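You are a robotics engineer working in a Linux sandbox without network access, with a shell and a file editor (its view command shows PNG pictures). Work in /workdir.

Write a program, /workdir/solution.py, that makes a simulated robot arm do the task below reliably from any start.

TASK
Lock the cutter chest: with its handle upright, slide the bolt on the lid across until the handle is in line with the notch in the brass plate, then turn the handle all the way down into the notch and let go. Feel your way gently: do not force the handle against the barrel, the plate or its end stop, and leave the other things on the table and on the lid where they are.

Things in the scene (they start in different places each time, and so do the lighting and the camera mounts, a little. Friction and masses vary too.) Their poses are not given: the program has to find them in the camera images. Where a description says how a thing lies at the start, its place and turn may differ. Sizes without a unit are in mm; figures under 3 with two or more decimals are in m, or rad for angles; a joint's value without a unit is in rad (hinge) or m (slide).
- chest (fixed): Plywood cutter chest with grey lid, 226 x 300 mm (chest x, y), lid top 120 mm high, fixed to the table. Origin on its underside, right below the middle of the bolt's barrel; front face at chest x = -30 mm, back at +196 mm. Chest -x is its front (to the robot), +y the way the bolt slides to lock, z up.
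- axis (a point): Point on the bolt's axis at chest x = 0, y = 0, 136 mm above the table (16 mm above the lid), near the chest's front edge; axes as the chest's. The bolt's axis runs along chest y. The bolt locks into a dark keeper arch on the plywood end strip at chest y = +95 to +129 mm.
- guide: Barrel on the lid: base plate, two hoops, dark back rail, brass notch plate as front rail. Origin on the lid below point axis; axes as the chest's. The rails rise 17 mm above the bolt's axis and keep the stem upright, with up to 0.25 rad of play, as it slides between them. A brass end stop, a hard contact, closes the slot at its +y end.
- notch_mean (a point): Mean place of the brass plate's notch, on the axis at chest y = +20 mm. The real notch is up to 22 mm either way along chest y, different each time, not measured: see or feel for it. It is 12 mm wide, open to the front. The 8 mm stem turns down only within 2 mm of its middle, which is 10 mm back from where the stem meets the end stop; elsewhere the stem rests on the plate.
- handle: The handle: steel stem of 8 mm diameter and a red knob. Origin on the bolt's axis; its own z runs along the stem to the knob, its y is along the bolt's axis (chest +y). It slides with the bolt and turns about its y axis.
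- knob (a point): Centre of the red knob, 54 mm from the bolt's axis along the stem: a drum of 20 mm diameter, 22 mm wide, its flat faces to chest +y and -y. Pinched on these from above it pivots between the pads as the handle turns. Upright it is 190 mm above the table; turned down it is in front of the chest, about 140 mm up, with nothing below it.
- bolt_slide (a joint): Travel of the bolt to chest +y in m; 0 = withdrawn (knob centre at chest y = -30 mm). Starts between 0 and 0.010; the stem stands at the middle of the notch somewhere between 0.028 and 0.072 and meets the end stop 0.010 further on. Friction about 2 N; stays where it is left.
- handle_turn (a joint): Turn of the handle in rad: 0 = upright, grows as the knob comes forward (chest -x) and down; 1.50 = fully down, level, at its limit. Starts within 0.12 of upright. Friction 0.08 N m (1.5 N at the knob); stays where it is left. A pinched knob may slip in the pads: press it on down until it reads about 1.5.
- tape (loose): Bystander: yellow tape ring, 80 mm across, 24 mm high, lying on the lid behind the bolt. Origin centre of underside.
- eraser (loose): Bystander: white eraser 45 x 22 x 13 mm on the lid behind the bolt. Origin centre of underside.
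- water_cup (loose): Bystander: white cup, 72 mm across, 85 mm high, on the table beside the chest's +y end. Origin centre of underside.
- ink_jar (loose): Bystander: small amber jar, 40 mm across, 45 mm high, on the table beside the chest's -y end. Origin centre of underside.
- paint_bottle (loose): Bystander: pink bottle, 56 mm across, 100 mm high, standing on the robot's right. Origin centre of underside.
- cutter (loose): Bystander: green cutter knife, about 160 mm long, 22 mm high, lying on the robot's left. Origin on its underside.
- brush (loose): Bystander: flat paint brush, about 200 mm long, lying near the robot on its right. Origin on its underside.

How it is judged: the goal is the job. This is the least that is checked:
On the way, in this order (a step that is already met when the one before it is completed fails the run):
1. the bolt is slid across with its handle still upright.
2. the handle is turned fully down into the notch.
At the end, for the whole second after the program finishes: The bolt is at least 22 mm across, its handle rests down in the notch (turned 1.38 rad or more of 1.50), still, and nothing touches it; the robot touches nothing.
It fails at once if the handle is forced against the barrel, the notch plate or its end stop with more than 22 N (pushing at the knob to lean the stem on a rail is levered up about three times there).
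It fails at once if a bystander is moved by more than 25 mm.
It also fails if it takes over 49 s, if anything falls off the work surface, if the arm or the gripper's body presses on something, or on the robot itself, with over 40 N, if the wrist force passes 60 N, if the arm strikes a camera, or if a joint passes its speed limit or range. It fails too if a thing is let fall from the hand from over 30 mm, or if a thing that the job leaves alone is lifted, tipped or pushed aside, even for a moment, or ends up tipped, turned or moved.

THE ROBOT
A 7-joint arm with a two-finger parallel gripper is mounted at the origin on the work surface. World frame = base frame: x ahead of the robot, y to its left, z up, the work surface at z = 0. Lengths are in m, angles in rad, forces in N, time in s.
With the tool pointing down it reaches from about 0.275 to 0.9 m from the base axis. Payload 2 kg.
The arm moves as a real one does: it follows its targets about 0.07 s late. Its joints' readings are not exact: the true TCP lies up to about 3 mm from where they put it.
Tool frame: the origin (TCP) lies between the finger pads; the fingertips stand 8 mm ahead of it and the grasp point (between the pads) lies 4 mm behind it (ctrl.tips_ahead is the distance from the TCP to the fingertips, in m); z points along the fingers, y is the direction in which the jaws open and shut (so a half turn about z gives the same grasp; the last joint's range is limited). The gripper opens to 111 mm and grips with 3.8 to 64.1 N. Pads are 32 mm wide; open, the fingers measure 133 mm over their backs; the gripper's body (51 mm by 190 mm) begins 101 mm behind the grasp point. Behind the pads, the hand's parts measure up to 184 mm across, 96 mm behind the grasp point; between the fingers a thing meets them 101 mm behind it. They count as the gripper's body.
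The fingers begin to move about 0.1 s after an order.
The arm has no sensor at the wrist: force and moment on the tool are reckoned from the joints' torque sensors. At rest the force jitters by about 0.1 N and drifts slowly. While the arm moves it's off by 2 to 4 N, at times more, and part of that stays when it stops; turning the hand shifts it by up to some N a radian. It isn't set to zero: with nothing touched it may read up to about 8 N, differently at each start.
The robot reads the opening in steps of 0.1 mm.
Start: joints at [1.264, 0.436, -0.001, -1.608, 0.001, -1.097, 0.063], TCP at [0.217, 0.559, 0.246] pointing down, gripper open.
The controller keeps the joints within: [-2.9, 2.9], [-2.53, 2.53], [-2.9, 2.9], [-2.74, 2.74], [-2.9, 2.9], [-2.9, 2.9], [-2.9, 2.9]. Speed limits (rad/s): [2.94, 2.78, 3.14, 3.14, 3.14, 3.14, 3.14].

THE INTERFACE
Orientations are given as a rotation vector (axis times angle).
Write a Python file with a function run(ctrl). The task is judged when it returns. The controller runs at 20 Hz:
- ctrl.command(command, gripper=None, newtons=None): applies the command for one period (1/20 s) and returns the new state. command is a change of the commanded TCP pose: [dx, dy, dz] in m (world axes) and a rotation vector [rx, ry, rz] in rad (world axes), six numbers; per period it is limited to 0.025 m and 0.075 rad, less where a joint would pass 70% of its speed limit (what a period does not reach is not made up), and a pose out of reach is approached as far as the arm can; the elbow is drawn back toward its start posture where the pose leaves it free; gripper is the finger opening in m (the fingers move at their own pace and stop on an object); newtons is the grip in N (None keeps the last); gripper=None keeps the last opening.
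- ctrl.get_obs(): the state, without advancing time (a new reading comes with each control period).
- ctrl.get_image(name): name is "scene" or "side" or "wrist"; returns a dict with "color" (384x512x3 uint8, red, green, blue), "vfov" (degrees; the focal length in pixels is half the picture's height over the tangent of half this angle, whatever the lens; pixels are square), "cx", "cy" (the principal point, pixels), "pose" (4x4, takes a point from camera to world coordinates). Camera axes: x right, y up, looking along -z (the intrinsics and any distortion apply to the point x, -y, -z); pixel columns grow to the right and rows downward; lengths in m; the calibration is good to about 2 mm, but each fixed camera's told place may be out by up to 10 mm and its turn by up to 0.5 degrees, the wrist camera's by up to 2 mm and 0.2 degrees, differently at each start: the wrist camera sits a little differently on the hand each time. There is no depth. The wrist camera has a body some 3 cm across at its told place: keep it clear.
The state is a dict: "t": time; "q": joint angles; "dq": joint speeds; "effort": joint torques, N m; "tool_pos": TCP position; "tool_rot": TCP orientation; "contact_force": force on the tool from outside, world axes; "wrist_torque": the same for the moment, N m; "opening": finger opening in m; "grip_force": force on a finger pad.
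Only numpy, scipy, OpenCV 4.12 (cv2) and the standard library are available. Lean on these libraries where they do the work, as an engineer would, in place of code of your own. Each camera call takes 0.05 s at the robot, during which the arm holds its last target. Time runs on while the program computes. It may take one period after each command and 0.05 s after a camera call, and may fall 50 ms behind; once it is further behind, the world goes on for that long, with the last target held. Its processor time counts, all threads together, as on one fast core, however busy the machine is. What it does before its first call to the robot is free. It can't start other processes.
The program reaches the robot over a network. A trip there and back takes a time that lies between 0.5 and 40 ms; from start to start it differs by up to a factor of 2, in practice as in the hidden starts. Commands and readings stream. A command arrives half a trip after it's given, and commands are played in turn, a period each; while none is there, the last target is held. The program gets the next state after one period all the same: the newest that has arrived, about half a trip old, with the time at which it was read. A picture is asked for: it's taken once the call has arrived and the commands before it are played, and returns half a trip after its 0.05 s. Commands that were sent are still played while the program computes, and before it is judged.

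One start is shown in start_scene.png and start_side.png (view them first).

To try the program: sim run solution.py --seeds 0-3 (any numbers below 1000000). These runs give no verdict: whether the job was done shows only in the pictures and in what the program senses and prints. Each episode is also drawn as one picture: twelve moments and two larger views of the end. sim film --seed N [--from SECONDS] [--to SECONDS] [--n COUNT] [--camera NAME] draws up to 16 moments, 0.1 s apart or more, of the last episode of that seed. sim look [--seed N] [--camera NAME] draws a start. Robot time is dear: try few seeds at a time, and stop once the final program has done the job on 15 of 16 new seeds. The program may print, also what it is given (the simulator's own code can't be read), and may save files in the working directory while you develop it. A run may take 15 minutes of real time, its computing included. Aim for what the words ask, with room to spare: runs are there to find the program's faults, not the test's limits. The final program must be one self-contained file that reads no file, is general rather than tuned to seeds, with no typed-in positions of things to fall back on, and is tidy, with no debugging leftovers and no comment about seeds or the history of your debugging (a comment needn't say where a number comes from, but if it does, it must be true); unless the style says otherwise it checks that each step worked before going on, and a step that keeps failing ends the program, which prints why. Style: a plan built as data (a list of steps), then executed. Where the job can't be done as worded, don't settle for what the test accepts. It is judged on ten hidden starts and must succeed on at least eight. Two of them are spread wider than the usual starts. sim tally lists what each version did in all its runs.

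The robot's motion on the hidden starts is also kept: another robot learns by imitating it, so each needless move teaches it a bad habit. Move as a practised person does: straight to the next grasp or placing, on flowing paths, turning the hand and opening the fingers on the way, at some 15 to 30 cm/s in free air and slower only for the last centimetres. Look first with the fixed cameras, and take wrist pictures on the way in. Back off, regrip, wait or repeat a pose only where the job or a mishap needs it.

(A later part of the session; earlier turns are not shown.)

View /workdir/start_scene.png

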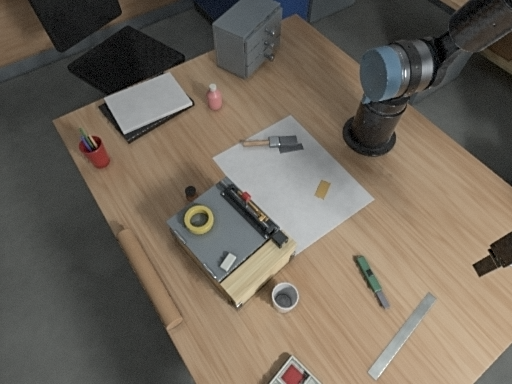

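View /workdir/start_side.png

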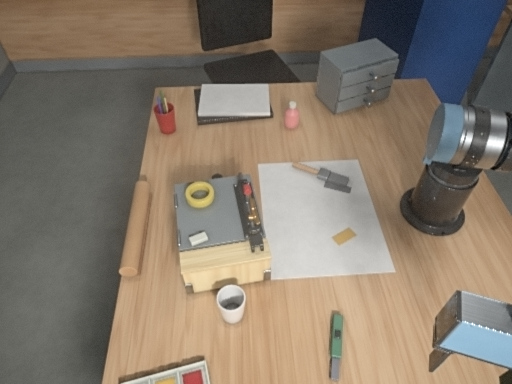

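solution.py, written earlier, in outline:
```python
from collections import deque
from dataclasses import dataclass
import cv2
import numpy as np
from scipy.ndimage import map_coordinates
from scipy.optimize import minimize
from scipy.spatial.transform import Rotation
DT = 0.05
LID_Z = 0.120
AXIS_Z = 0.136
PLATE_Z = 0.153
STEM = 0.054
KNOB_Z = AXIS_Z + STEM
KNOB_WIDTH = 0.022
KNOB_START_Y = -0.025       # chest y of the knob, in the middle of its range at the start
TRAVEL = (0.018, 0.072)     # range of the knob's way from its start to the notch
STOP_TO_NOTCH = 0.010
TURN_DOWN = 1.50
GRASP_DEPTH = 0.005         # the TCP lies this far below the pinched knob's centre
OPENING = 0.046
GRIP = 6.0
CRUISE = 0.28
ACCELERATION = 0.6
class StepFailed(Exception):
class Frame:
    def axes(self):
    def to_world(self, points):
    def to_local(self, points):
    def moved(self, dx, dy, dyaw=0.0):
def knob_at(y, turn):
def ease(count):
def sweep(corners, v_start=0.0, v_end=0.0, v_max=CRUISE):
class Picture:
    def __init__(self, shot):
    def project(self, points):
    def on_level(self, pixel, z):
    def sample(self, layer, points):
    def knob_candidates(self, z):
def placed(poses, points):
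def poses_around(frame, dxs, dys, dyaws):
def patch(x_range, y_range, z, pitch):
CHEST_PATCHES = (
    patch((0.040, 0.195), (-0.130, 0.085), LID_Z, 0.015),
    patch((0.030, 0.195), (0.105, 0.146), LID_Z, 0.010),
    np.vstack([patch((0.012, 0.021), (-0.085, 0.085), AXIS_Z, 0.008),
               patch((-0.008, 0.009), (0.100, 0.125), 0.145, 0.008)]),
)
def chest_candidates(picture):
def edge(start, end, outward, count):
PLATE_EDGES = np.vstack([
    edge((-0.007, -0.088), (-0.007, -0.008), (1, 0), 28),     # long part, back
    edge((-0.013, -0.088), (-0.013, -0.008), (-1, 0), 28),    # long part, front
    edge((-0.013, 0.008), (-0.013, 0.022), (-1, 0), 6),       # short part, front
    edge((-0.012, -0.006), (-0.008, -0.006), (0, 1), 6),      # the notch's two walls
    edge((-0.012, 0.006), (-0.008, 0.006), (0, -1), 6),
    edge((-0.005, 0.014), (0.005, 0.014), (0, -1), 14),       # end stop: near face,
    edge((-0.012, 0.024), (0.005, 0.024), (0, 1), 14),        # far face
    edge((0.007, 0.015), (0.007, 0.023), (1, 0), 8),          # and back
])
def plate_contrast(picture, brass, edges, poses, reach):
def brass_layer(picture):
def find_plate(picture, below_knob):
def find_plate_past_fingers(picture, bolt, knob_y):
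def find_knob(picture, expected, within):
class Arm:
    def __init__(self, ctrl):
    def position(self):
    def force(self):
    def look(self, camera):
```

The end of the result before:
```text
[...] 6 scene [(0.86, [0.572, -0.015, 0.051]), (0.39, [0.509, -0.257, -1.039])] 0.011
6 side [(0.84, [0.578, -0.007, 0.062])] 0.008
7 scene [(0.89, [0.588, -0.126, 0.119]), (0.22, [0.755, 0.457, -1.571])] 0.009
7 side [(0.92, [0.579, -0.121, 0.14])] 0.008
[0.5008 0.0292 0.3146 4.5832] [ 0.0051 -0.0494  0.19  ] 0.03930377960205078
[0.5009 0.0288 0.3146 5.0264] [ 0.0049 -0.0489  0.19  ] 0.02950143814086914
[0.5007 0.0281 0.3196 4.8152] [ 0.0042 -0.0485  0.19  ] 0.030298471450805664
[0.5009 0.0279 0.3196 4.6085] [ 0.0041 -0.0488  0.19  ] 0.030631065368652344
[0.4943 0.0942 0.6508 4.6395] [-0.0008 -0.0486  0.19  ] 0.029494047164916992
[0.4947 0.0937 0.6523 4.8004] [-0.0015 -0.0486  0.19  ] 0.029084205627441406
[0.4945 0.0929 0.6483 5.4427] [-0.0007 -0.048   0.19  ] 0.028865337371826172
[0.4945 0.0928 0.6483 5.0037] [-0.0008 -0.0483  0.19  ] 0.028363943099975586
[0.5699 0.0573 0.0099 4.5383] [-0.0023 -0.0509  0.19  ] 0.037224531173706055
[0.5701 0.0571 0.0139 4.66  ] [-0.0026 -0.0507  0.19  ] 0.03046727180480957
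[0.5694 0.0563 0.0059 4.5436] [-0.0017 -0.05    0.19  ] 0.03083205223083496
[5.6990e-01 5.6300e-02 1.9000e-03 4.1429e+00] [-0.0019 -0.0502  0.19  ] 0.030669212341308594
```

```bash
cd /workdir; cat solution.py wrap.txt > dev.py; sim run dev.py --seeds 3-4
cat > pl.py <<'E'
import pickle,sys,numpy as np,cv2
from solution import *
np.set_printoptions(precision=1,suppress=True,linewidth=150)
L=pickle.load(open(sys.argv[1],'rb'));b=Frame(*L['bolt']);p=L['p0'].copy()
st=[i for n,i,_ in L['ims'] if n=='wrist']
for i,(o,(c,y,th)) in enumerate(zip(L['obs'],L['cmd'])):
    p=p+c[:3]
    if i>=st[0]-3 and i%int(sys.argv[2])==0: print(i,'%.2f'%o['t'],b.to_local(o['tool_pos'])*1e3,(p-o['tool_pos'])@b.axes*1e3,'F',o['contact_force']@b.axes,'%.1f %.1f'%(o['opening']*1e3,o['grip_force']),th is not None and '%.2f'%th)
E
cat > im.py <<'E'
import pickle,sys,numpy as np,cv2
R=[]
for f in sys.argv[1:]:
    L=pickle.load(open(f,'rb'));R+=[cv2.resize(im['color'][120:300,160:380],None,fx=2.2,fy=2.2,interpolation=cv2.INTER_CUBIC) for n,i,im in L['ims'] if n=='wrist']
    while len(R)%4:R.append(R[0]*0)
cv2.imwrite('o.png',np.vstack([np.hstack(R[i:i+4]) for i in range(0,len(R),4)])[...,::-1])
E
f=$(ls d/r*); python3 im.py $f; python3 pl.py $(ls d/r*|head -1) 1
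```

View /workdir/o.png

```text
seed 3: ran (12.67 s)
  peaks (forces smoothed over 0.04 s; joint_speed as a share of its limit): {'wrist_N': 10.59, 'joint_speed': 0.2}
  printed:
    plate Frame(x=np.float64(0.5010666126868949), y=np.float64(0.02888196412097428), yaw=np.float64(0.3226943706661862)) 4.796766 -0.049157291786416625 -0.07352773648685192 Frame(x=np.float64(0.5213588731954608), y=np.float64(-0.01853199310057313), yaw=np.float64(0.3096943706661862))
    held [-1.33031188e-17 -1.30000000e-03  0.00000000e+00] 5.4981985 -0.047345642435912244 -0.05409352622868785 0.02196
    d/r22406790952.pkl
seed 4: ran (12.8 s)
  peaks (forces smoothed over 0.04 s; joint_speed as a share of its limit): {'wrist_N': 10.98, 'joint_speed': 0.19}
  printed:
    plate Frame(x=np.float64(0.5745120795041616), y=np.float64(0.05382924232918114), yaw=np.float64(0.05149585539668475)) 4.6864557 -0.06451356723487213 -0.05735828883621462 Frame(x=np.float64(0.5750818329820386), y=np.float64(-0.01139190166964929), yaw=np.float64(0.056495855396684724))
    held [ 0.0005 -0.0019  0.    ] 5.5422287 -0.061834448261441584 -0.04338765216909389 0.02196
    d/r22406843684.pkl
seed 3 drawn, picture: /workdir/pics/film_14_3.png
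seed 4 drawn, picture: /workdir/pics/film_14_4.png
2 run
52 2.78 [-51.3  -7.6 264.1] [ 6.5 -2.7 -2.1] F [ 1.  -2.2  0. ] 46.0 0.0 False
53 2.83 [-48.4 -11.2 262.9] [ 6.  -1.5 -1.9] F [ 1.  -2.5  0.4] 46.0 0.0 False
54 2.88 [-45.4 -13.7 261.6] [ 5.1 -0.8 -1.6] F [ 1.1 -3.   1. ] 46.0 0.0 False
55 3.00 [-40.7 -16.  259.5] [ 2.7 -0.2 -0.7] F [ 1.5 -2.4 -0.2] 46.0 0.0 -0.07
56 3.05 [-39.9 -16.  259.1] [ 5.2 -2.6 -2.3] F [ 0.7 -1.7  0.2] 46.0 0.0 -0.07
57 3.10 [-37.5 -16.6 258.7] [ 7.  -5.1 -4.4] F [ 0.3 -1.9  0.4] 46.0 0.0 -0.07
58 3.15 [-33.3 -18.4 257.5] [ 7.8 -7.  -6.5] F [ 0.6 -1.7  1. ] 46.0 0.0 -0.07
59 3.20 [-27.9 -21.4 255.1] [ 7.4 -7.6 -7.8] F [ 1.5 -1.6  1.1] 46.0 0.0 -0.07
60 3.25 [-22.3 -25.4 251.3] [ 6.6 -7.  -8.2] F [ 1.1 -2.4  0.7] 46.0 0.0 -0.07
61 3.30 [-17.3 -29.8 246.5] [ 5.9 -5.8 -8.1] F [ 1.2 -2.1  0.6] 46.0 0.0 -0.07
62 3.35 [-13. -34. 241.] [ 5.5 -4.5 -7.9] F [ 0.9 -1.7  0. ] 46.0 0.0 -0.07
63 3.40 [ -9.2 -37.7 235.1] [ 5.1 -3.2 -8. ] F [ 0.5 -2.3  0.2] 46.0 0.0 -0.07
64 3.45 [ -5.9 -40.7 229.1] [ 4.4 -2.2 -8.3] F [ 1.  -2.3  0.5] 46.0 0.0 -0.07
65 3.50 [ -2.9 -43.  223. ] [ 3.4 -1.3 -8.5] F [ 1.3 -2.7  0.2] 46.0 0.0 -0.07
66 3.55 [ -0.  -44.9 217. ] [ 1.9 -0.5 -8.4] F [ 1.4 -1.8  0.9] 46.0 0.0 -0.07
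67 3.60 [  1.9 -46.  211.1] [ 0.9 -0.  -7.8] F [ 1.7 -1.6  0.3] 46.0 0.0 -0.07
68 3.65 [  2.8 -46.5 205.4] [ 0.5  0.1 -6.8] F [ 0.8 -2.1  0.1] 46.0 0.0 -0.07
69 3.70 [  3.2 -46.6 200.4] [ 0.5 -0.  -5.7] F [ 0.2 -1.9 -0.7] 46.0 0.0 -0.07
70 3.75 [  3.4 -46.6 196.1] [ 0.4 -0.2 -4.8] F [ 1.1 -0.8 -0.1] 46.0 0.0 -0.07
71 3.80 [  3.6 -46.4 192.6] [ 0.3 -0.4 -4. ] F [ 1.2 -1.2 -0.2] 46.0 0.0 -0.07
72 3.85 [  3.9 -46.2 189.8] [ 0.1 -0.7 -3.1] F [ 0.7 -1.  -0.1] 46.0 0.0 -0.07
73 3.90 [  4.1 -46.1 187.7] [-0.1 -0.8 -2.2] F [ 1.1 -1.1 -0. ] 46.0 0.0 -0.07
74 3.95 [  4.1 -46.1 186.2] [-0.2 -0.7 -1.3] F [ 1.4 -0.8 -0.1] 46.0 0.0 -0.07
75 4.00 [  4.1 -46.3 185.3] [-0.2 -0.6 -0.5] F [ 1.6 -0.8  0.1] 46.0 0.0 -0.07
76 4.05 [  4.1 -46.4 184.8] [-0.1 -0.5  0.1] F [ 1.2 -0.7  0.2] 46.0 0.0 -0.07
77 4.10 [  4.1 -46.5 184.5] [-0.1 -0.4  0.4] F [ 1.1 -0.7  0.5] 42.7 0.0 -0.07
78 4.15 [  4.1 -46.6 184.4] [-0.1 -0.3  0.5] F [ 1.2 -0.8  0.4] 32.2 0.0 -0.07
79 4.20 [  4.1 -46.8 184.5] [-0.2 -0.1  0.4] F [ 0.5 -0.1  0.6] 22.1 6.7 -0.07
80 4.25 [  4.1 -46.7 184.5] [-0.2 -0.1  0.3] F [ 1.4 -1.5 -2.7] 22.0 6.0 -0.07
81 4.30 [  4.1 -46.8 184.6] [-0.2 -0.1  0.3] F [ 1.8 -1.4 -3.2] 22.0 6.0 -0.07
82 4.42 [  4.1 -46.8 184.6] [ 0.  0. -0.] F [ 2.1 -1.7 -5.9] 22.0 6.0 -0.07
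83 4.47 [  4.1 -46.8 184.5] [0.  0.2 0. ] F [ 1.8 -0.8 -2.8] 22.0 6.0 -0.07
84 4.52 [  4.1 -46.8 184.5] [-0.   0.6  0. ] F [ 0.7 -1.1 -0.5] 22.0 6.0 -0.07
85 4.57 [  4.1 -46.7 184.5] [-0.1  1.3  0. ] F [ 1.  -2.8 -1.5] 22.0 6.0 -0.07
86 4.62 [  4.1 -46.5 184.5] [-0.2  2.3  0. ] F [ 1.3 -3.2 -2.2] 22.0 6.0 -0.07
87 4.67 [  4.1 -45.7 184.5] [-0.3  3.2  0. ] F [ 1.8 -3.1 -2.8] 22.0 6.0 -0.07
88 4.72 [  4.1 -44.5 184.6] [-0.5  4.2  0. ] F [ 2.  -3.3 -3.3] 22.0 6.0 -0.06
89 4.77 [  3.9 -42.9 184.6] [-0.6  5.3  0. ] F [ 2.5 -3.5 -4.2] 22.0 6.0 -0.06
90 4.82 [  3.8 -40.6 184.6] [-0.7  6.2  0. ] F [ 3.1 -3.2 -3.9] 22.0 6.0 -0.05
91 4.87 [  3.6 -37.6 184.7] [-0.8  6.8 -0. ] F [ 3.5 -3.6 -3.9] 22.0 6.0 -0.05
92 4.92 [  3.3 -34.  184.7] [-0.8  7.  -0.1] F [ 3.2 -4.2 -4.4] 22.0 6.0 -0.04
93 4.97 [  3.  -30.  184.7] [-0.8  6.9 -0.1] F [ 3.1 -4.1 -5. ] 22.0 6.0 -0.04
94 5.02 [  2.6 -25.8 184.8] [-0.8  6.6 -0.1] F [ 3.4 -4.5 -5. ] 22.0 6.0 -0.03
95 5.07 [  2.3 -21.5 184.8] [-0.8  6.1 -0.2] F [ 4.5 -5.1 -4.6] 22.0 6.0 -0.02
96 5.12 [  2.  -17.3 184.9] [-0.8  5.4 -0.2] F [ 4.6 -4.9 -4.5] 22.0 6.0 -0.02
97 5.17 [  1.7 -13.3 184.9] [-0.8  4.7 -0.2] F [ 4.5 -4.3 -5.3] 22.0 6.0 -0.01
98 5.22 [  1.5  -9.8 185. ] [-0.8  3.8 -0.3] F [ 4.4 -4.  -5. ] 22.0 6.0 -0.01
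99 5.27 [  1.3  -6.7 185. ] [-0.7  3.  -0.3] F [ 4.5 -3.5 -4.9] 22.1 6.0 -0.01
100 5.32 [  1.1  -4.2 185. ] [-0.7  2.2 -0.3] F [ 4.7 -3.8 -3.7] 22.1 6.0 -0.00
101 5.37 [  0.9  -2.2 185. ] [-0.7  1.4 -0.3] F [ 4.6 -3.7 -3.5] 22.1 6.0 -0.00
102 5.42 [  0.8  -0.8 185. ] [-0.6  0.8 -0.3] F [ 4.5 -4.  -3.1] 22.1 6.0 -0.00
103 5.47 [  0.7   0.  185. ] [-0.6  0.4 -0.3] F [ 4.7 -3.9 -2.4] 22.0 6.0 -0.00
104 5.52 [  0.7   0.6 185. ] [-0.6 -0.1 -0.3] F [ 4.9 -3.9 -2.1] 22.0 6.0 -0.00
105 5.57 [  0.7   1.  185. ] [-0.6 -0.4 -0.3] F [ 4.8 -3.9 -1. ] 22.1 6.0 0.00
106 5.62 [  0.7   1.1 185. ] [-0.6 -0.5 -0.3] F [ 4.9 -3.9 -0.5] 22.1 6.0 0.00
107 5.67 [  0.7   1.1 185. ] [-0.6 -0.5 -0.3] F [ 4.8 -3.   0.8] 22.0 6.0 0.00
108 5.72 [  0.7   1.  185. ] [-0.6 -0.5 -0.3] F [ 5.  -2.3  1.6] 22.0 6.0 0.00
109 5.84 [  0.7   1.  184.9] [-0.5 -0.4 -0.2] F [ 5.1 -1.4  2. ] 22.0 6.0 0.00
110 5.89 [  0.6   1.  184.9] [-0.4 -0.4 -0.2] F [ 5.  -0.3  3.3] 22.0 6.0 0.00
111 5.94 [  0.5   1.  184.9] [-0.5 -0.4 -0.2] F [ 5.2 -0.4  3.8] 22.0 6.0 0.00
112 5.99 [  0.5   1.  184.9] [-0.6 -0.4 -0.2] F [ 5.1 -0.4  4. ] 22.0 6.0 0.00
113 6.04 [  0.5   1.  184.9] [-0.8 -0.4 -0.2] F [ 5.2 -0.2  4.4] 22.0 6.0 0.01
114 6.09 [  0.3   1.  184.9] [-0.9 -0.4 -0.2] F [5.3 0.2 4.5] 22.0 6.0 0.02
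115 6.14 [ -0.1   0.9 184.9] [-1.  -0.3 -0.2] F [5.3 0.3 4.5] 22.0 6.0 0.02
116 6.19 [ -0.6   0.8 184.8] [-1.2 -0.2 -0.1] F [5.6 0.4 4.8] 22.0 6.0 0.04
117 6.24 [ -1.2   0.7 184.7] [-1.3 -0.2 -0.1] F [5.2 0.3 4.9] 22.0 6.0 0.05
118 6.29 [ -2.    0.7 184.7] [-1.5 -0.1 -0.1] F [5.6 0.1 4.6] 22.0 6.0 0.07
119 6.34 [ -2.9   0.7 184.6] [-1.7 -0.1 -0.1] F [5.6 0.2 3.9] 22.0 6.0 0.09
120 6.39 [ -4.    0.7 184.4] [-1.9 -0.1 -0.1] F [5.6 0.5 3.3] 22.0 6.0 0.11
121 6.44 [ -5.3   0.7 184.3] [-2.2 -0.1 -0.1] F [5.5 0.5 3. ] 22.0 6.0 0.14
122 6.49 [ -6.8   0.7 184.1] [-2.4 -0.1 -0.2] F [5.5 0.4 2.3] 22.0 6.0 0.17
123 6.54 [ -8.4   0.7 183.8] [-2.6 -0.1 -0.3] F [5.6 0.7 2.1] 22.0 6.0 0.21
124 6.59 [-10.1   0.7 183.5] [-2.9 -0.1 -0.4] F [5.9 0.9 1.7] 22.0 6.0 0.25
125 6.64 [-12.1   0.7 183.1] [-3.1 -0.1 -0.6] F [5.9 1.2 1.4] 22.0 6.0 0.29
126 6.69 [-14.1   0.7 182.6] [-3.4 -0.1 -0.8] F [5.5 1.1 1.2] 22.0 6.0 0.33
127 6.74 [-16.3   0.7 182. ] [-3.6 -0.1 -1.1] F [5.6 0.9 1.1] 22.0 6.0 0.38
128 6.79 [-18.6   0.7 181.2] [-3.7 -0.1 -1.4] F [5.5 1.  0.8] 22.0 6.0 0.43
129 6.84 [-21.    0.6 180.4] [-3.8 -0.1 -1.8] F [4.8 1.  0.7] 22.0 6.0 0.48
130 6.89 [-23.4   0.6 179.3] [-3.9 -0.  -2.1] F [5.  0.9 0.8] 22.0 6.0 0.53
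131 6.94 [-25.9   0.6 178. ] [-3.9 -0.  -2.4] F [4.3 0.8 1.3] 22.0 6.0 0.59
132 6.99 [-28.5   0.6 176.6] [-3.8 -0.  -2.7] F [4.3 0.3 1.7] 22.0 6.0 0.64
133 7.04 [-31.    0.6 175. ] [-3.6 -0.  -3. ] F [ 3.7 -0.1  2.1] 22.0 6.0 0.70
134 7.09 [-33.5   0.5 173.2] [-3.4  0.  -3.2] F [ 3.8 -0.2  2.5] 22.0 6.0 0.76
135 7.14 [-35.9   0.4 171.2] [-3.1  0.2 -3.4] F [ 3.5 -0.1  1.9] 22.0 6.0 0.81
136 7.19 [-38.1   0.3 169.2] [-2.8  0.3 -3.5] F [ 3.8 -0.   2.2] 22.0 6.0 0.87
137 7.24 [-40.2   0.1 167.1] [-2.6  0.5 -3.7] F [ 4.6 -0.5  1.8] 22.0 6.0 0.92
138 7.29 [-42.    0.1 165.1] [-2.5  0.5 -4. ] F [ 3.6 -0.6  1.9] 22.0 6.0 0.97
139 7.34 [-43.6   0.1 163.2] [-2.3  0.5 -4.2] F [ 3.3 -0.7  2.3] 22.0 6.0 1.02
140 7.39 [-45.1   0.1 161. ] [-2.   0.5 -4.3] F [ 2.7 -0.7  2.4] 22.0 6.0 1.07
141 7.44 [-46.6   0.1 158.8] [-1.7  0.4 -4.2] F [ 2.  -0.7  2.2] 22.0 6.0 1.11
142 7.49 [-48.    0.2 156.4] [-1.2  0.4 -3.8] F [ 1.8 -1.5  2.2] 22.0 6.0 1.15
143 7.54 [-49.2   0.2 154.1] [-0.8  0.4 -3.4] F [ 2.1 -1.3  2.6] 22.0 6.0 1.19
144 7.59 [-50.2   0.2 151.9] [-0.5  0.4 -3. ] F [ 1.8 -2.2  2.8] 22.0 6.0 1.23
145 7.64 [-51.    0.2 149.8] [-0.2  0.4 -2.5] F [ 1.5 -2.   2.7] 22.0 6.0 1.26
146 7.69 [-51.6   0.2 148. ] [-0.   0.4 -2.2] F [ 1.6 -2.   3.1] 22.0 6.0 1.29
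147 7.74 [-52.1   0.2 146.4] [ 0.1  0.3 -1.9] F [ 1.2 -2.3  3. ] 22.0 6.0 1.31
148 7.79 [-52.5   0.3 145.1] [ 0.2  0.3 -1.6] F [ 0.9 -2.1  2.8] 22.0 6.0 1.33
149 7.84 [-52.8   0.3 143.9] [ 0.3  0.3 -1.3] F [ 0.8 -2.5  2.9] 22.0 6.0 1.35
150 7.89 [-53.1   0.3 142.9] [ 0.4  0.3 -1.1] F [ 0.5 -2.7  2.8] 22.0 6.0 1.36
151 7.94 [-53.2   0.3 142. ] [ 0.4  0.3 -0.9] F [ 0.4 -3.   3.1] 22.0 6.0 1.38
152 7.99 [-53.4   0.3 141.4] [ 0.5  0.3 -0.7] F [ 0.1 -3.   3. ] 22.0 6.0 1.38
153 8.04 [-53.5   0.3 140.8] [ 0.5  0.3 -0.5] F [-0.1 -3.4  3.3] 22.0 6.0 1.39
154 8.09 [-53.5   0.3 140.5] [ 0.5  0.3 -0.3] F [-0.5 -3.9  3.3] 22.0 6.0 1.40
155 8.14 [-53.6   0.3 140.2] [ 0.5  0.3 -0.2] F [-0.8 -3.9  3.2] 22.0 6.0 1.40
156 8.19 [-53.6   0.4 140. ] [ 0.5  0.2 -0.1] F [-1.1 -4.2  3.1] 22.0 6.0 1.40
157 8.24 [-53.6   0.5 139.9] [ 0.5  0.1 -0. ] F [-1.2 -4.1  3.1] 22.0 6.0 1.40
158 8.29 [-53.6   0.6 139.8] [ 0.5 -0.   0.1] F [-1.4 -4.   3.3] 22.0 6.0 1.40
159 8.41 [-53.6   0.8 139.7] [ 0.5 -0.2 -0.2] F [-1.9 -4.3  3.5] 22.0 6.0 1.41
160 8.46 [-53.6   0.8 139.6] [ 0.4 -0.2 -0.6] F [-2.4 -3.7  3.5] 22.0 6.0 1.42
161 8.51 [-53.6   0.8 139.3] [ 0.4 -0.2 -0.8] F [-2.6 -3.9  3.3] 22.0 6.0 1.42
162 8.56 [-53.7   0.8 138.9] [ 0.4 -0.2 -0.8] F [-2.4 -3.7  2.9] 22.0 6.0 1.43
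163 8.61 [-53.7   0.8 138.5] [ 0.3 -0.2 -0.7] F [-2.3 -3.6  2.7] 22.0 6.0 1.44
164 8.66 [-53.8   0.8 138. ] [ 0.3 -0.2 -0.7] F [-2.4 -3.3  2.8] 22.0 6.0 1.45
165 8.71 [-53.8   0.8 137.5] [ 0.3 -0.2 -0.6] F [-2.6 -3.1  2.8] 22.0 6.0 1.46
166 8.76 [-53.8   0.8 137. ] [ 0.3 -0.2 -0.6] F [-2.6 -2.7  2.8] 22.0 6.0 1.46
167 8.81 [-53.9   0.8 136.6] [ 0.3 -0.2 -0.5] F [-2.7 -2.8  2.8] 22.0 6.0 1.47
168 8.86 [-53.9   0.7 136.1] [ 0.3 -0.2 -0.5] F [-2.8 -2.7  2.6] 22.0 6.0 1.48
169 8.91 [-53.9   0.7 135.7] [ 0.2 -0.2 -0.5] F [-3.1 -2.4  2.7] 22.0 6.0 1.49
170 8.96 [-53.9   0.7 135.3] [ 0.2 -0.2 -0.6] F [-2.9 -2.3  2.7] 22.0 6.0 1.50
171 9.01 [-53.9   0.7 134.9] [ 0.2 -0.2 -0.6] F [-2.8 -2.3  2.6] 22.0 6.0 1.50
172 9.06 [-53.9   0.7 134.5] [ 0.2 -0.1 -0.6] F [-2.9 -1.9  2.6] 22.0 6.0 1.51
173 9.11 [-53.9   0.7 134. ] [ 0.2 -0.1 -0.6] F [-2.9 -1.8  2.5] 22.0 6.0 1.52
174 9.16 [-53.9   0.7 133.6] [ 0.1 -0.1 -0.6] F [-3.1 -1.9  2.5] 22.0 6.0 1.53
175 9.21 [-53.9   0.7 133.2] [ 0.1 -0.1 -0.6] F [-3.4 -1.8  2.7] 22.0 6.0 1.54
176 9.26 [-53.9   0.7 132.8] [ 0.1 -0.1 -0.6] F [-3.4 -1.7  2.7] 22.0 6.0 1.54
177 9.31 [-53.9   0.7 132.4] [ 0.1 -0.1 -0.7] F [-3.9 -0.7  8.8] 22.0 6.0 1.55
178 9.36 [-53.8   0.7 132.2] [-0.1 -0.1 -0.9] F [-4.2 -0.6  9.4] 22.0 6.0 1.56
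179 9.41 [-53.6   0.7 131.9] [-0.2 -0.1 -1.1] F [-3.9 -0.5  9.2] 22.0 6.0 1.57
180 9.46 [-53.5   0.7 131.6] [-0.4 -0.1 -1.1] F [-3.9 -0.4  9.5] 22.0 6.0 1.58
181 9.51 [-53.3   0.7 131.2] [-0.6 -0.1 -1.2] F [-3.3 -0.4  9.8] 22.0 6.0 1.58
182 9.56 [-53.1   0.7 130.8] [-0.7 -0.1 -1.2] F [-3.1 -0.6 10. ] 22.0 6.0 1.59
183 9.61 [-52.9   0.7 130.4] [-0.9 -0.1 -1.3] F [-3.  -0.3 10. ] 22.0 6.0 1.60
184 9.66 [-52.8   0.7 130. ] [-1.1 -0.1 -1.3] F [-2.6 -0.2 10.1] 22.0 6.0 1.61
185 9.71 [-52.6   0.7 129.6] [-1.2 -0.1 -1.3] F [-2.6 -0.2 10.3] 22.0 6.0 1.62
186 9.76 [-52.4   0.7 129.2] [-1.3 -0.1 -1.4] F [-2.3 -0.2 10.4] 22.0 6.0 1.62
187 9.81 [-52.3   0.6 128.8] [-1.4 -0.1 -1.4] F [-2.1 -0.1 10.2] 22.0 6.0 1.63
188 9.86 [-52.2   0.6 128.4] [-1.5 -0.1 -1.4] F [-2.1  0.  10.1] 22.0 6.0 1.64
189 9.97 [-51.9   0.6 127.6] [-1.8 -0.1 -0.6] F [-1.7  0.1 10.4] 22.0 6.0 1.64
190 10.03 [-51.9   0.6 127.6] [-1.8 -0.1 -0.6] F [-1.6 -0.2 10.6] 22.0 6.0 1.64
191 10.07 [-51.5   0.6 127.5] [-2.2  0.  -0.5] F [ 1.2 -1.2  0.3] 25.3 0.0 1.64
192 10.12 [-51.1   0.6 127.3] [-2.6  0.  -0.4] F [ 1.6 -1.3  0.6] 35.7 0.0 1.64
193 10.18 [-51.3   0.6 127.2] [-2.4 -0.  -0.2] F [ 1.4 -1.4  0.6] 42.5 0.0 1.64
194 10.22 [-51.6   0.6 127.1] [-2.1  0.  -0.1] F [ 1.5 -1.5  0.5] 44.8 0.0 1.64
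195 10.28 [-52.1   0.5 127. ] [-1.6  0.  -0.1] F [ 1.4 -1.7  0.3] 45.5 0.0 1.64
196 10.32 [-52.5   0.5 127. ] [-1.2  0.1  0. ] F [ 1.2 -1.5  0.3] 45.9 0.0 1.64
197 10.45 [-53.1   0.5 126.9] [-0.6  0.1  1. ] F [ 1.2 -1.4  0.1] 46.0 0.0 1.64
198 10.50 [-53.5   0.6 126.9] [-0.2  0.   3.3] F [ 1.4 -1.4  0.3] 46.0 0.0 1.64
199 10.55 [-54.6   0.8 127.4] [ 0.9 -0.2  6.4] F [ 1.5 -1.3 -0.9] 46.0 0.0 1.64
200 10.60 [-55.5   1.  129.5] [ 1.8 -0.4  9.5] F [ 1.2 -1.  -1.4] 46.0 0.0 1.64
201 10.65 [-55.6   1.1 133.5] [ 1.9 -0.5 12. ] F [ 1.2 -1.2 -2.3] 46.0 0.0 1.64
202 10.70 [-55.2   1.  139.4] [ 1.5 -0.5 13.8] F [ 1.5 -2.  -2. ] 46.0 0.0 1.64
203 10.75 [-54.8   0.9 147. ] [ 1.  -0.3 13.7] F [ 2.  -2.4 -1.6] 46.0 0.0 1.64
204 10.80 [-54.2   0.7 155.3] [ 0.5 -0.1 12.1] F [ 1.4 -1.9 -0.2] 46.0 0.0 1.64
205 10.85 [-53.7   0.6 163.5] [-0. -0. 10.] F [ 1.4 -1.3  0.5] 46.0 0.0 1.64
206 10.90 [-53.2   0.6 170.8] [-0.5 -0.   8. ] F [ 1.3 -1.6  0.6] 46.0 0.0 1.64
207 10.95 [-53.    0.6 177.1] [-0.7 -0.   6.5] F [ 1.4 -1.1 -0. ] 46.0 0.0 1.64
208 11.00 [-53.    0.6 182.2] [-0.7 -0.1  5.3] F [ 1.7 -1.7  0.2] 46.0 0.0 1.64
209 11.05 [-53.1   0.6 186.4] [-0.6 -0.   4.3] F [ 1.3 -1.8 -0. ] 46.0 0.0 1.64
210 11.10 [-53.3   0.6 189.8] [-0.4 -0.   3.6] F [ 1.8 -1.9 -0.3] 46.0 0.0 1.64
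211 11.15 [-53.4   0.6 192.4] [-0.3  0.   2.8] F [ 1.7 -2.3 -0.2] 46.0 0.0 1.64
212 11.20 [-53.5   0.6 194.4] [-0.2  0.   2. ] F [ 1.8 -1.7 -0.2] 46.0 0.0 1.64
213 11.25 [-53.6   0.5 195.8] [-0.1  0.   1.1] F [ 1.4 -1.7 -0.4] 46.0 0.0 1.64
214 11.30 [-53.6   0.5 196.6] [-0.1  0.1  0.3] F [ 1.3 -2.  -0.8] 46.0 0.0 1.64
```

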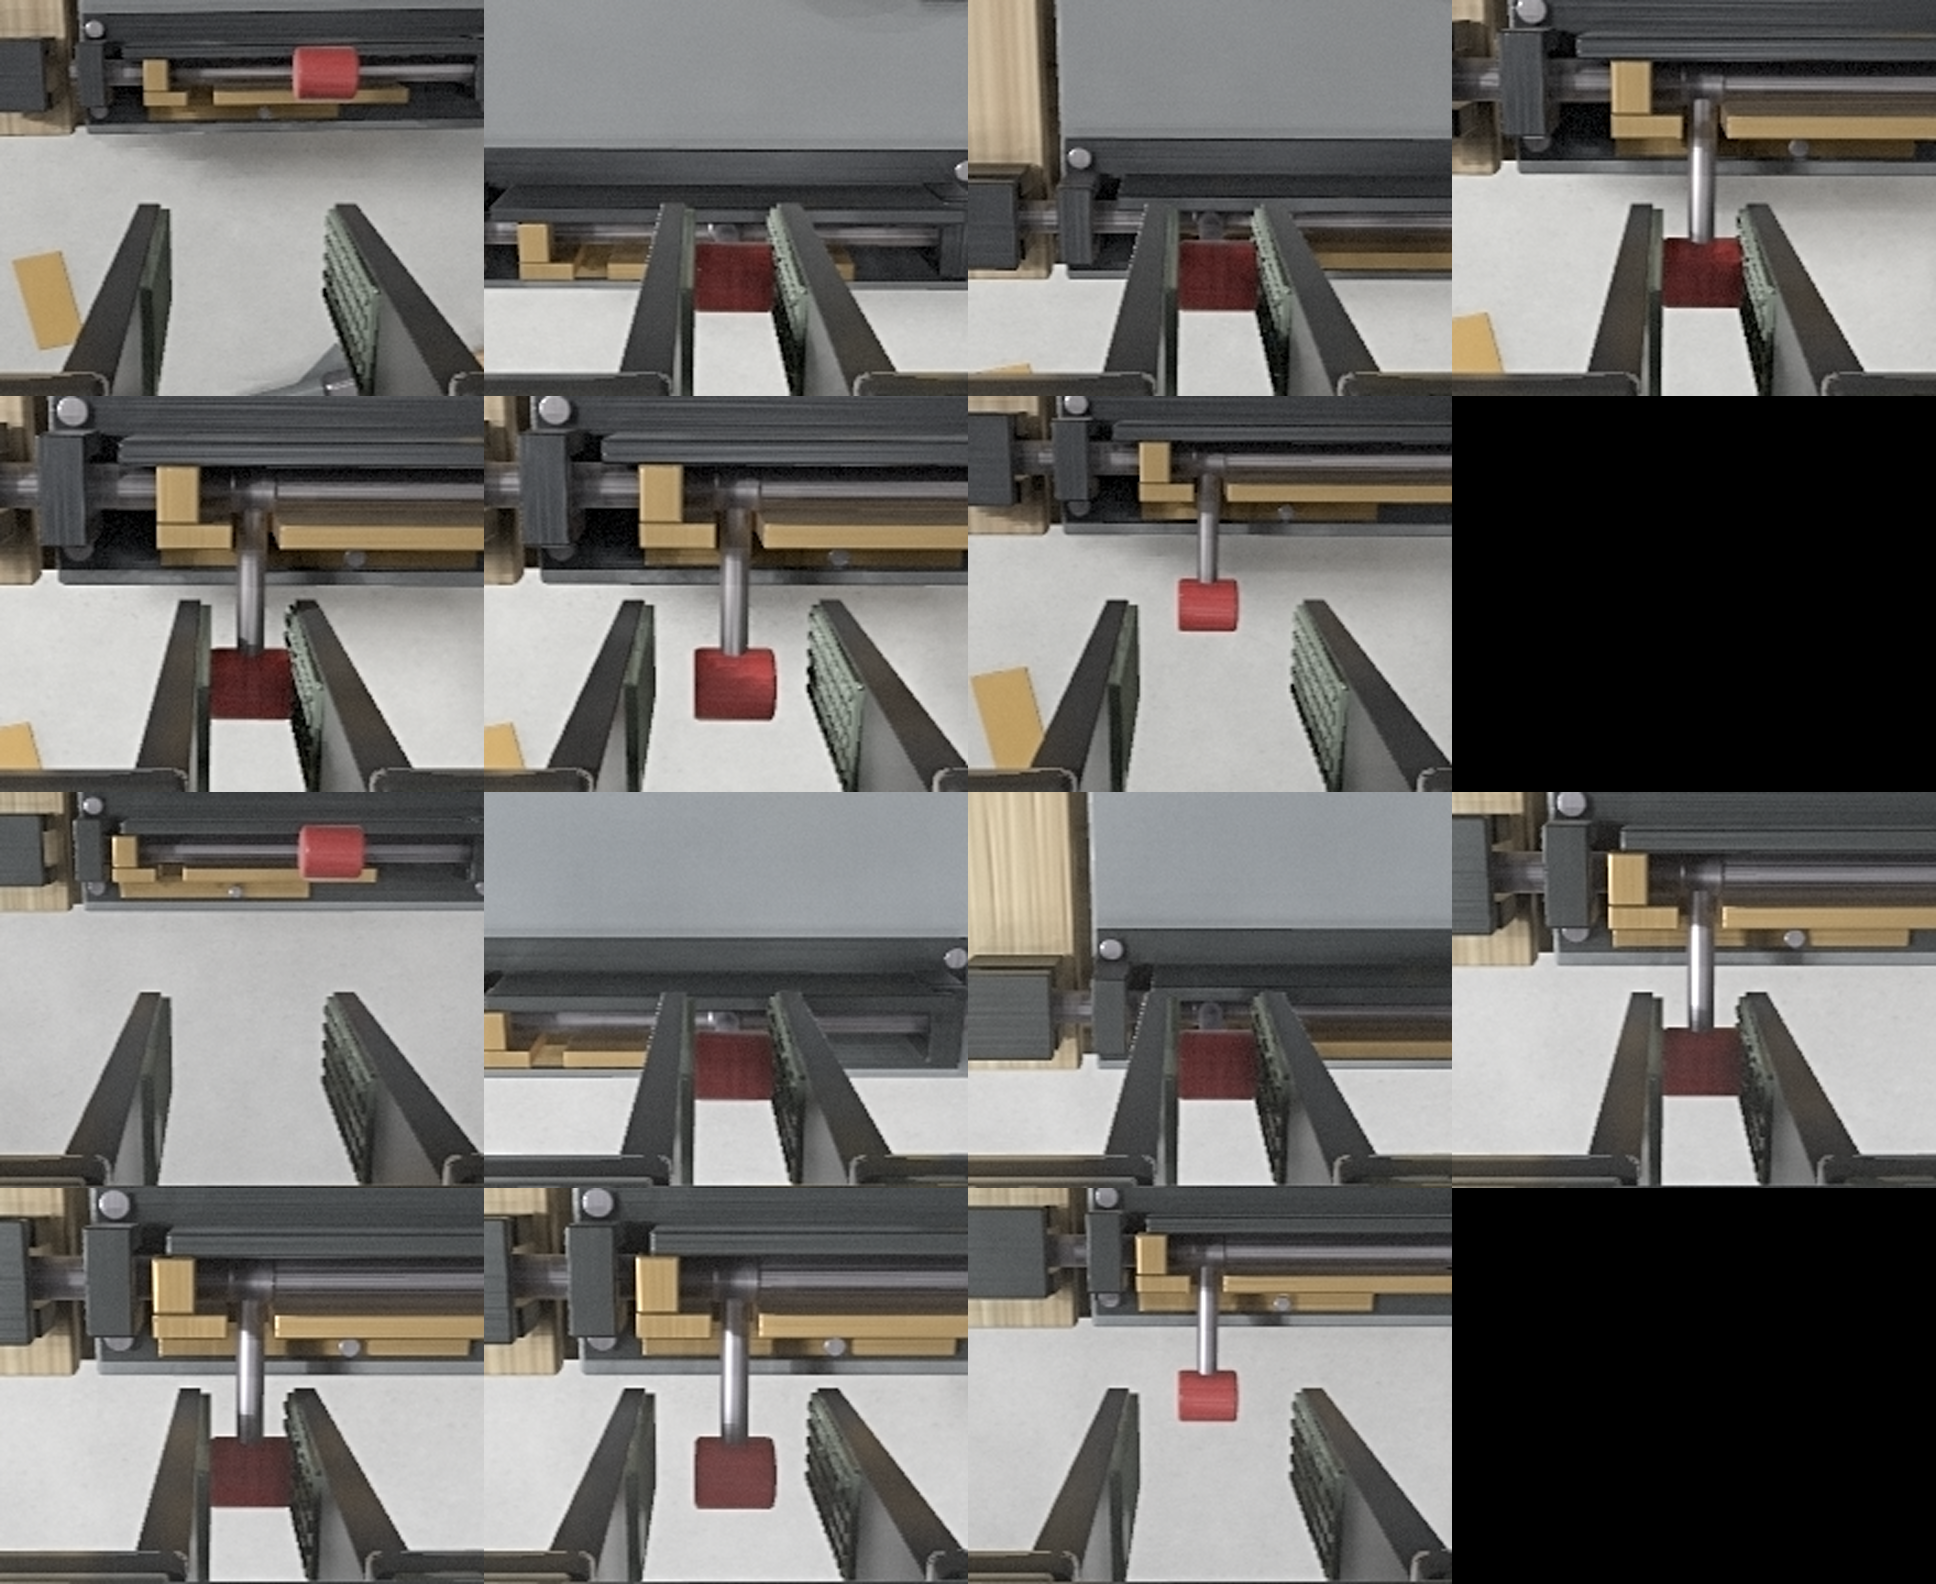

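```bash
cd /workdir; cat > an.py <<'E'
import pickle,sys
from solution import *
np.set_printoptions(precision=2,suppress=True,linewidth=150)
for f in sys.argv[1:]:
    L=pickle.load(open(f,'rb'));b=Frame(*L['bolt']);print(f)
    W=[(i,Picture(im)) for n,i,im in L['ims'] if n=='wrist']
    for j in (0,1,3,5,6):
        i,p=W[j];br=brass_layer(p)
        E=np.vstack([PLATE_EDGES,edge((-.012,-.09),(-.008,-.09),(0,-1),5)])
        if j==1:E=E[E[:,1]>-.02]
        o=[]
        for name,sl in dict(nm=slice(62,68),np_=slice(68,74),s1=slice(74,88),s2=slice(88,102),end=slice(110,115)).items():
            e=np.vstack([PLATE_EDGES,edge((-.012,-.09),(-.008,-.09),(0,-1),5)])[sl]
            dy=np.arange(-.003,.003,.0001);c=plate_contrast(p,br,e,poses_around(b,0,dy,0),.0006);o.append(dy[c.argmax()]*1e3)
        k=find_knob(p,b.to_world([-.03,-.03,.19 if j<2 else .14]),.08)
        print(j,'eye',b.to_local(p.eye)*1e3,'edges',np.array(o),'knob',b.to_local(k)*1e3,'tcp',b.to_local(L['obs'][i]['tool_pos'])*1e3)
E
python3 an.py d/r*
```

```text
d/r22406790952.pkl
0 eye [ 31.76  -6.58 449.14] edges [1.3 0.9 1.  1.6 0.7] knob [  3.97 -47.86 190.  ] tcp [-40.73 -15.99 259.46]
1 eye [ 80.09 -37.7  372.48] edges [-0.1 -0.  -0.   0.1 -0.2] knob [  2.98 -47.34 190.  ] tcp [  4.11 -46.75 184.59]
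3 eye [ 22.62   9.58 327.62] edges [0.8 0.2 0.2 0.3 0.4] knob [-55.25  -0.25 140.  ] tcp [-53.61   0.77 139.69]
5 eye [ 22.92   9.71 315.  ] edges [ 0.6 -0.1  0.2  0.2  0.3] knob [-53.59  -0.05 140.  ] tcp [-53.07   0.51 126.86]
Traceback (most recent call last):
  File "/workdir/an.py", line 16, in <module>
    print(j,'eye',b.to_local(p.eye)*1e3,'edges',np.array(o),'knob',b.to_local(k)*1e3,'tcp',b.to_local(L['obs'][i]['tool_pos'])*1e3)
                                                                                                      ~~~~~~~~^^^
IndexError: list index out of range
```

```bash
cd /workdir; sed -i "s/L\['obs'\]\[i\]/L['obs'][min(i,len(L['obs'])-1)]/" an.py; python3 an.py d/r*; python3 pl.py $(ls d/r*|tail -1) 3
```

```text
d/r22406790952.pkl
0 eye [ 31.76  -6.58 449.14] edges [1.3 0.9 1.  1.6 0.7] knob [  3.97 -47.86 190.  ] tcp [-40.73 -15.99 259.46]
1 eye [ 80.09 -37.7  372.48] edges [-0.1 -0.  -0.   0.1 -0.2] knob [  2.98 -47.34 190.  ] tcp [  4.11 -46.75 184.59]
3 eye [ 22.62   9.58 327.62] edges [0.8 0.2 0.2 0.3 0.4] knob [-55.25  -0.25 140.  ] tcp [-53.61   0.77 139.69]
5 eye [ 22.92   9.71 315.  ] edges [ 0.6 -0.1  0.2  0.2  0.3] knob [-53.59  -0.05 140.  ] tcp [-53.07   0.51 126.86]
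6 eye [ 22.34   9.58 384.67] edges [1.2 0.4 0.5 0.9 0.6] knob [-53.6    0.58 140.  ] tcp [-53.64   0.5  196.61]
d/r22406843684.pkl
0 eye [ 24.38 -18.88 449.15] edges [2.  2.1 1.6 2.  2.4] knob [  2.6  -62.61 190.  ] tcp [-48.57 -29.5  259.38]
1 eye [ 78.68 -52.46 372.45] edges [ 0.2 -0.  -0.2 -0.1  2.2] knob [  2.38 -61.83 190.  ] tcp [  2.65 -61.56 184.58]
3 eye [ 22.09   9.37 327.48] edges [1.8 1.2 1.  0.8 2.6] knob [-55.51   0.31 140.  ] tcp [-54.16   0.46 139.57]
5 eye [ 22.29   9.5  314.9 ] edges [1.6 1.2 1.1 0.7 2.6] knob [-53.38   0.11 140.  ] tcp [-53.68   0.32 126.74]
6 eye [ 21.78   9.26 384.57] edges [2.3 1.5 1.2 1.4 2.5] knob [-53.66   0.51 140.  ] tcp [-54.21   0.18 196.42]
54 2.88 [-55.7 -25.3 263. ] [ 5.2 -1.5 -2.1] F [-3.7  4.4 -0.6] 46.0 0.0 False
57 3.12 [-48.2 -29.5 259.3] [ 5.8 -2.9 -2.3] F [-5.2  3.9 -0.4] 46.0 0.0 -0.06
60 3.27 [-36.3 -33.8 256. ] [ 9.8 -8.9 -8. ] F [-3.8  4.5 -0.1] 46.0 0.0 -0.06
63 3.42 [-19.1 -47.  242.8] [ 7.4 -5.3 -8.3] F [-2.3  3.5 -0.4] 46.0 0.0 -0.06
66 3.57 [ -6.5 -57.3 225.7] [ 4.7 -1.4 -9.6] F [-2.6  3.8 -0.4] 46.0 0.0 -0.06
69 3.72 [  1.1 -61.3 207.7] [ 0.6  0.2 -8.2] F [-3.2  3.8 -0.9] 46.0 0.0 -0.06
72 3.87 [  2.1 -61.  193.5] [ 0.4 -0.5 -4.6] F [-3.8  4.7 -0.8] 46.0 0.0 -0.06
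75 4.02 [  2.5 -60.9 186.5] [ 0.1 -0.7 -1.6] F [-3.6  4.5 -1.1] 46.0 0.0 -0.06
78 4.17 [  2.6 -61.2 184.5] [ 0.  -0.4  0.4] F [-3.9  4.2 -0.4] 43.9 0.0 -0.06
81 4.32 [  2.7 -61.5 184.5] [-0.1 -0.1  0.4] F [-3.3  3.  -3.6] 22.0 6.0 -0.06
84 4.54 [  2.6 -61.6 184.5] [ 0.   0.3 -0. ] F [-3.   4.1 -4.3] 22.0 6.0 -0.06
87 4.69 [  2.6 -61.2 184.5] [-0.1  3.   0. ] F [-3.3  1.5 -3.8] 22.0 6.0 -0.05
90 4.84 [  2.5 -56.9 184.6] [-0.5  7.4 -0. ] F [-2.4  0.6 -4.8] 22.0 6.0 -0.05
93 4.99 [  2.3 -45.6 184.6] [-1.   9.8 -0. ] F [-1.2  0.5 -6.7] 22.0 6.0 -0.03
96 5.14 [  1.5 -29.2 184.7] [-0.9  8.7 -0.1] F [-1.6  1.6 -6.9] 22.0 6.0 -0.02
99 5.29 [  0.6 -13.8 184.8] [-0.6  5.6 -0.2] F [-0.8  0.8 -4.4] 22.0 6.0 -0.01
102 5.44 [  0.2  -3.6 184.9] [-0.5  2.1 -0.2] F [-0.9  2.3 -4. ] 22.0 6.0 -0.00
105 5.59 [ -0.    0.3 184.9] [-0.4 -0.1 -0.2] F [-0.5  1.9 -3.4] 22.0 6.0 -0.00
108 5.74 [ -0.1   1.  184.8] [-0.3 -0.7 -0.2] F [-0.7  2.8 -2.3] 22.0 6.0 0.00
111 5.97 [ -0.1   0.9 184.8] [-0.4 -0.6 -0.2] F [-1.1  5.5 -0.8] 22.0 6.0 0.00
114 6.12 [ -0.2   0.9 184.8] [-0.8 -0.6 -0.2] F [-0.8  5.5  0.1] 22.0 6.0 0.01
117 6.28 [ -0.9   0.7 184.8] [-1.4 -0.4 -0.2] F [-0.4  5.9  0.8] 22.0 6.0 0.04
120 6.42 [ -3.1   0.4 184.6] [-2.1 -0.1 -0.2] F [-0.7  5.4  1.4] 22.0 6.0 0.09
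123 6.58 [ -6.9   0.3 184.2] [-2.9 -0.  -0.4] F [-0.6  5.9  1. ] 22.0 6.0 0.17
126 6.72 [-12.2   0.1 183.3] [-3.6  0.2 -0.9] F [ 0.3  5.2 -0.1] 22.0 6.0 0.29
129 6.88 [-18.7  -0.5 181.4] [-4.2  0.8 -1.7] F [ 0.7  5.1 -0.6] 22.0 6.0 0.43
132 7.03 [-26.1  -0.4 178.2] [-4.3  0.7 -2.7] F [-0.2  4.4 -0.1] 22.0 6.0 0.59
135 7.17 [-33.7  -0.3 173.5] [-3.8  0.6 -3.5] F [-0.   3.7  0.8] 22.0 6.0 0.76
138 7.33 [-40.4  -0.2 167.3] [-2.9  0.5 -4. ] F [-0.3  4.9  1.6] 22.0 6.0 0.92
141 7.47 [-45.5  -0.2 161. ] [-2.2  0.4 -4.4] F [-1.1  4.   0.6] 22.0 6.0 1.07
144 7.62 [-49.2  -0.1 154.8] [-1.4  0.4 -4.2] F [-2.2  3.3  0.5] 22.0 6.0 1.19
147 7.78 [-51.9   0.  148.5] [-0.3  0.2 -2.7] F [-2.9  2.   0. ] 22.0 6.0 1.29
150 7.92 [-53.3   0.4 144. ] [ 0.2 -0.1 -1.5] F [-3.1  2.6  0.6] 22.0 6.0 1.35
153 8.07 [-53.9   0.4 141.3] [ 0.4 -0.1 -0.7] F [-3.6  3.2  0.5] 22.0 6.0 1.38
156 8.22 [-54.1   0.4 140.1] [ 0.5 -0.1 -0.2] F [-3.9  3.2  0.5] 22.0 6.0 1.40
159 8.38 [-54.1   0.5 139.7] [ 0.5 -0.2  0.1] F [-4.4  3.5  0.6] 22.0 6.0 1.40
162 8.60 [-54.2   0.5 139.3] [ 0.3 -0.2 -0.8] F [-5.6  3.7  0.8] 22.0 6.0 1.42
165 8.75 [-54.3   0.4 138. ] [ 0.3 -0.2 -0.8] F [-6.   3.5  0.7] 22.0 6.0 1.45
168 8.90 [-54.4   0.4 136.6] [ 0.3 -0.2 -0.6] F [-6.3  3.4  1.1] 22.0 6.0 1.47
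171 9.05 [-54.5   0.4 135.3] [ 0.2 -0.1 -0.6] F [-7.   3.4  1. ] 22.0 6.0 1.50
174 9.20 [-54.5   0.4 134. ] [ 0.1 -0.1 -0.7] F [-7.   3.9  1.3] 22.0 6.0 1.52
177 9.35 [-54.5   0.4 132.8] [ 0.1 -0.1 -0.7] F [-7.7  3.9  3.2] 22.0 6.0 1.54
180 9.50 [-54.2   0.4 132.1] [-0.2 -0.1 -1.3] F [-8.6  4.2  8.9] 22.0 6.0 1.57
183 9.65 [-53.7   0.4 131. ] [-0.7 -0.1 -1.5] F [-7.4  3.9  9.4] 22.0 6.0 1.59
186 9.80 [-53.2   0.4 129.8] [-1.2 -0.1 -1.7] F [-6.7  3.6  9.3] 22.0 6.0 1.62
189 9.95 [-52.8   0.4 128.6] [-1.5 -0.1 -1.8] F [-6.3  3.5  9.3] 22.0 6.0 1.64
192 10.18 [-52.3   0.4 127.6] [-2.  -0.2 -0.7] F [-3.   4.  -1.4] 24.0 0.0 1.64
195 10.33 [-52.4   0.7 127. ] [-1.9 -0.4 -0.1] F [-3.4  3.8 -0.8] 44.5 0.0 1.64
198 10.56 [-53.7   0.3 126.7] [-0.6 -0.   1.1] F [-3.2  3.8 -0.8] 46.0 0.0 1.64
201 10.71 [-56.    0.  128.8] [ 1.7  0.3 10.1] F [-3.7  4.  -2.4] 46.0 0.0 1.64
204 10.86 [-55.5   0.1 145.4] [ 1.2  0.2 15.1] F [-4.   4.  -1.8] 46.0 0.0 1.64
207 11.01 [-53.7   0.6 169.8] [-0.6 -0.3  8.9] F [-3.7  4.3 -0.9] 46.0 0.0 1.64
210 11.16 [-53.7   0.4 185.8] [-0.6 -0.1  4.9] F [-3.8  4.3 -0.9] 46.0 0.0 1.64
213 11.31 [-54.1   0.3 194. ] [-0.2 -0.   2.4] F [-4.3  4.5 -1. ] 46.0 0.0 1.64
```

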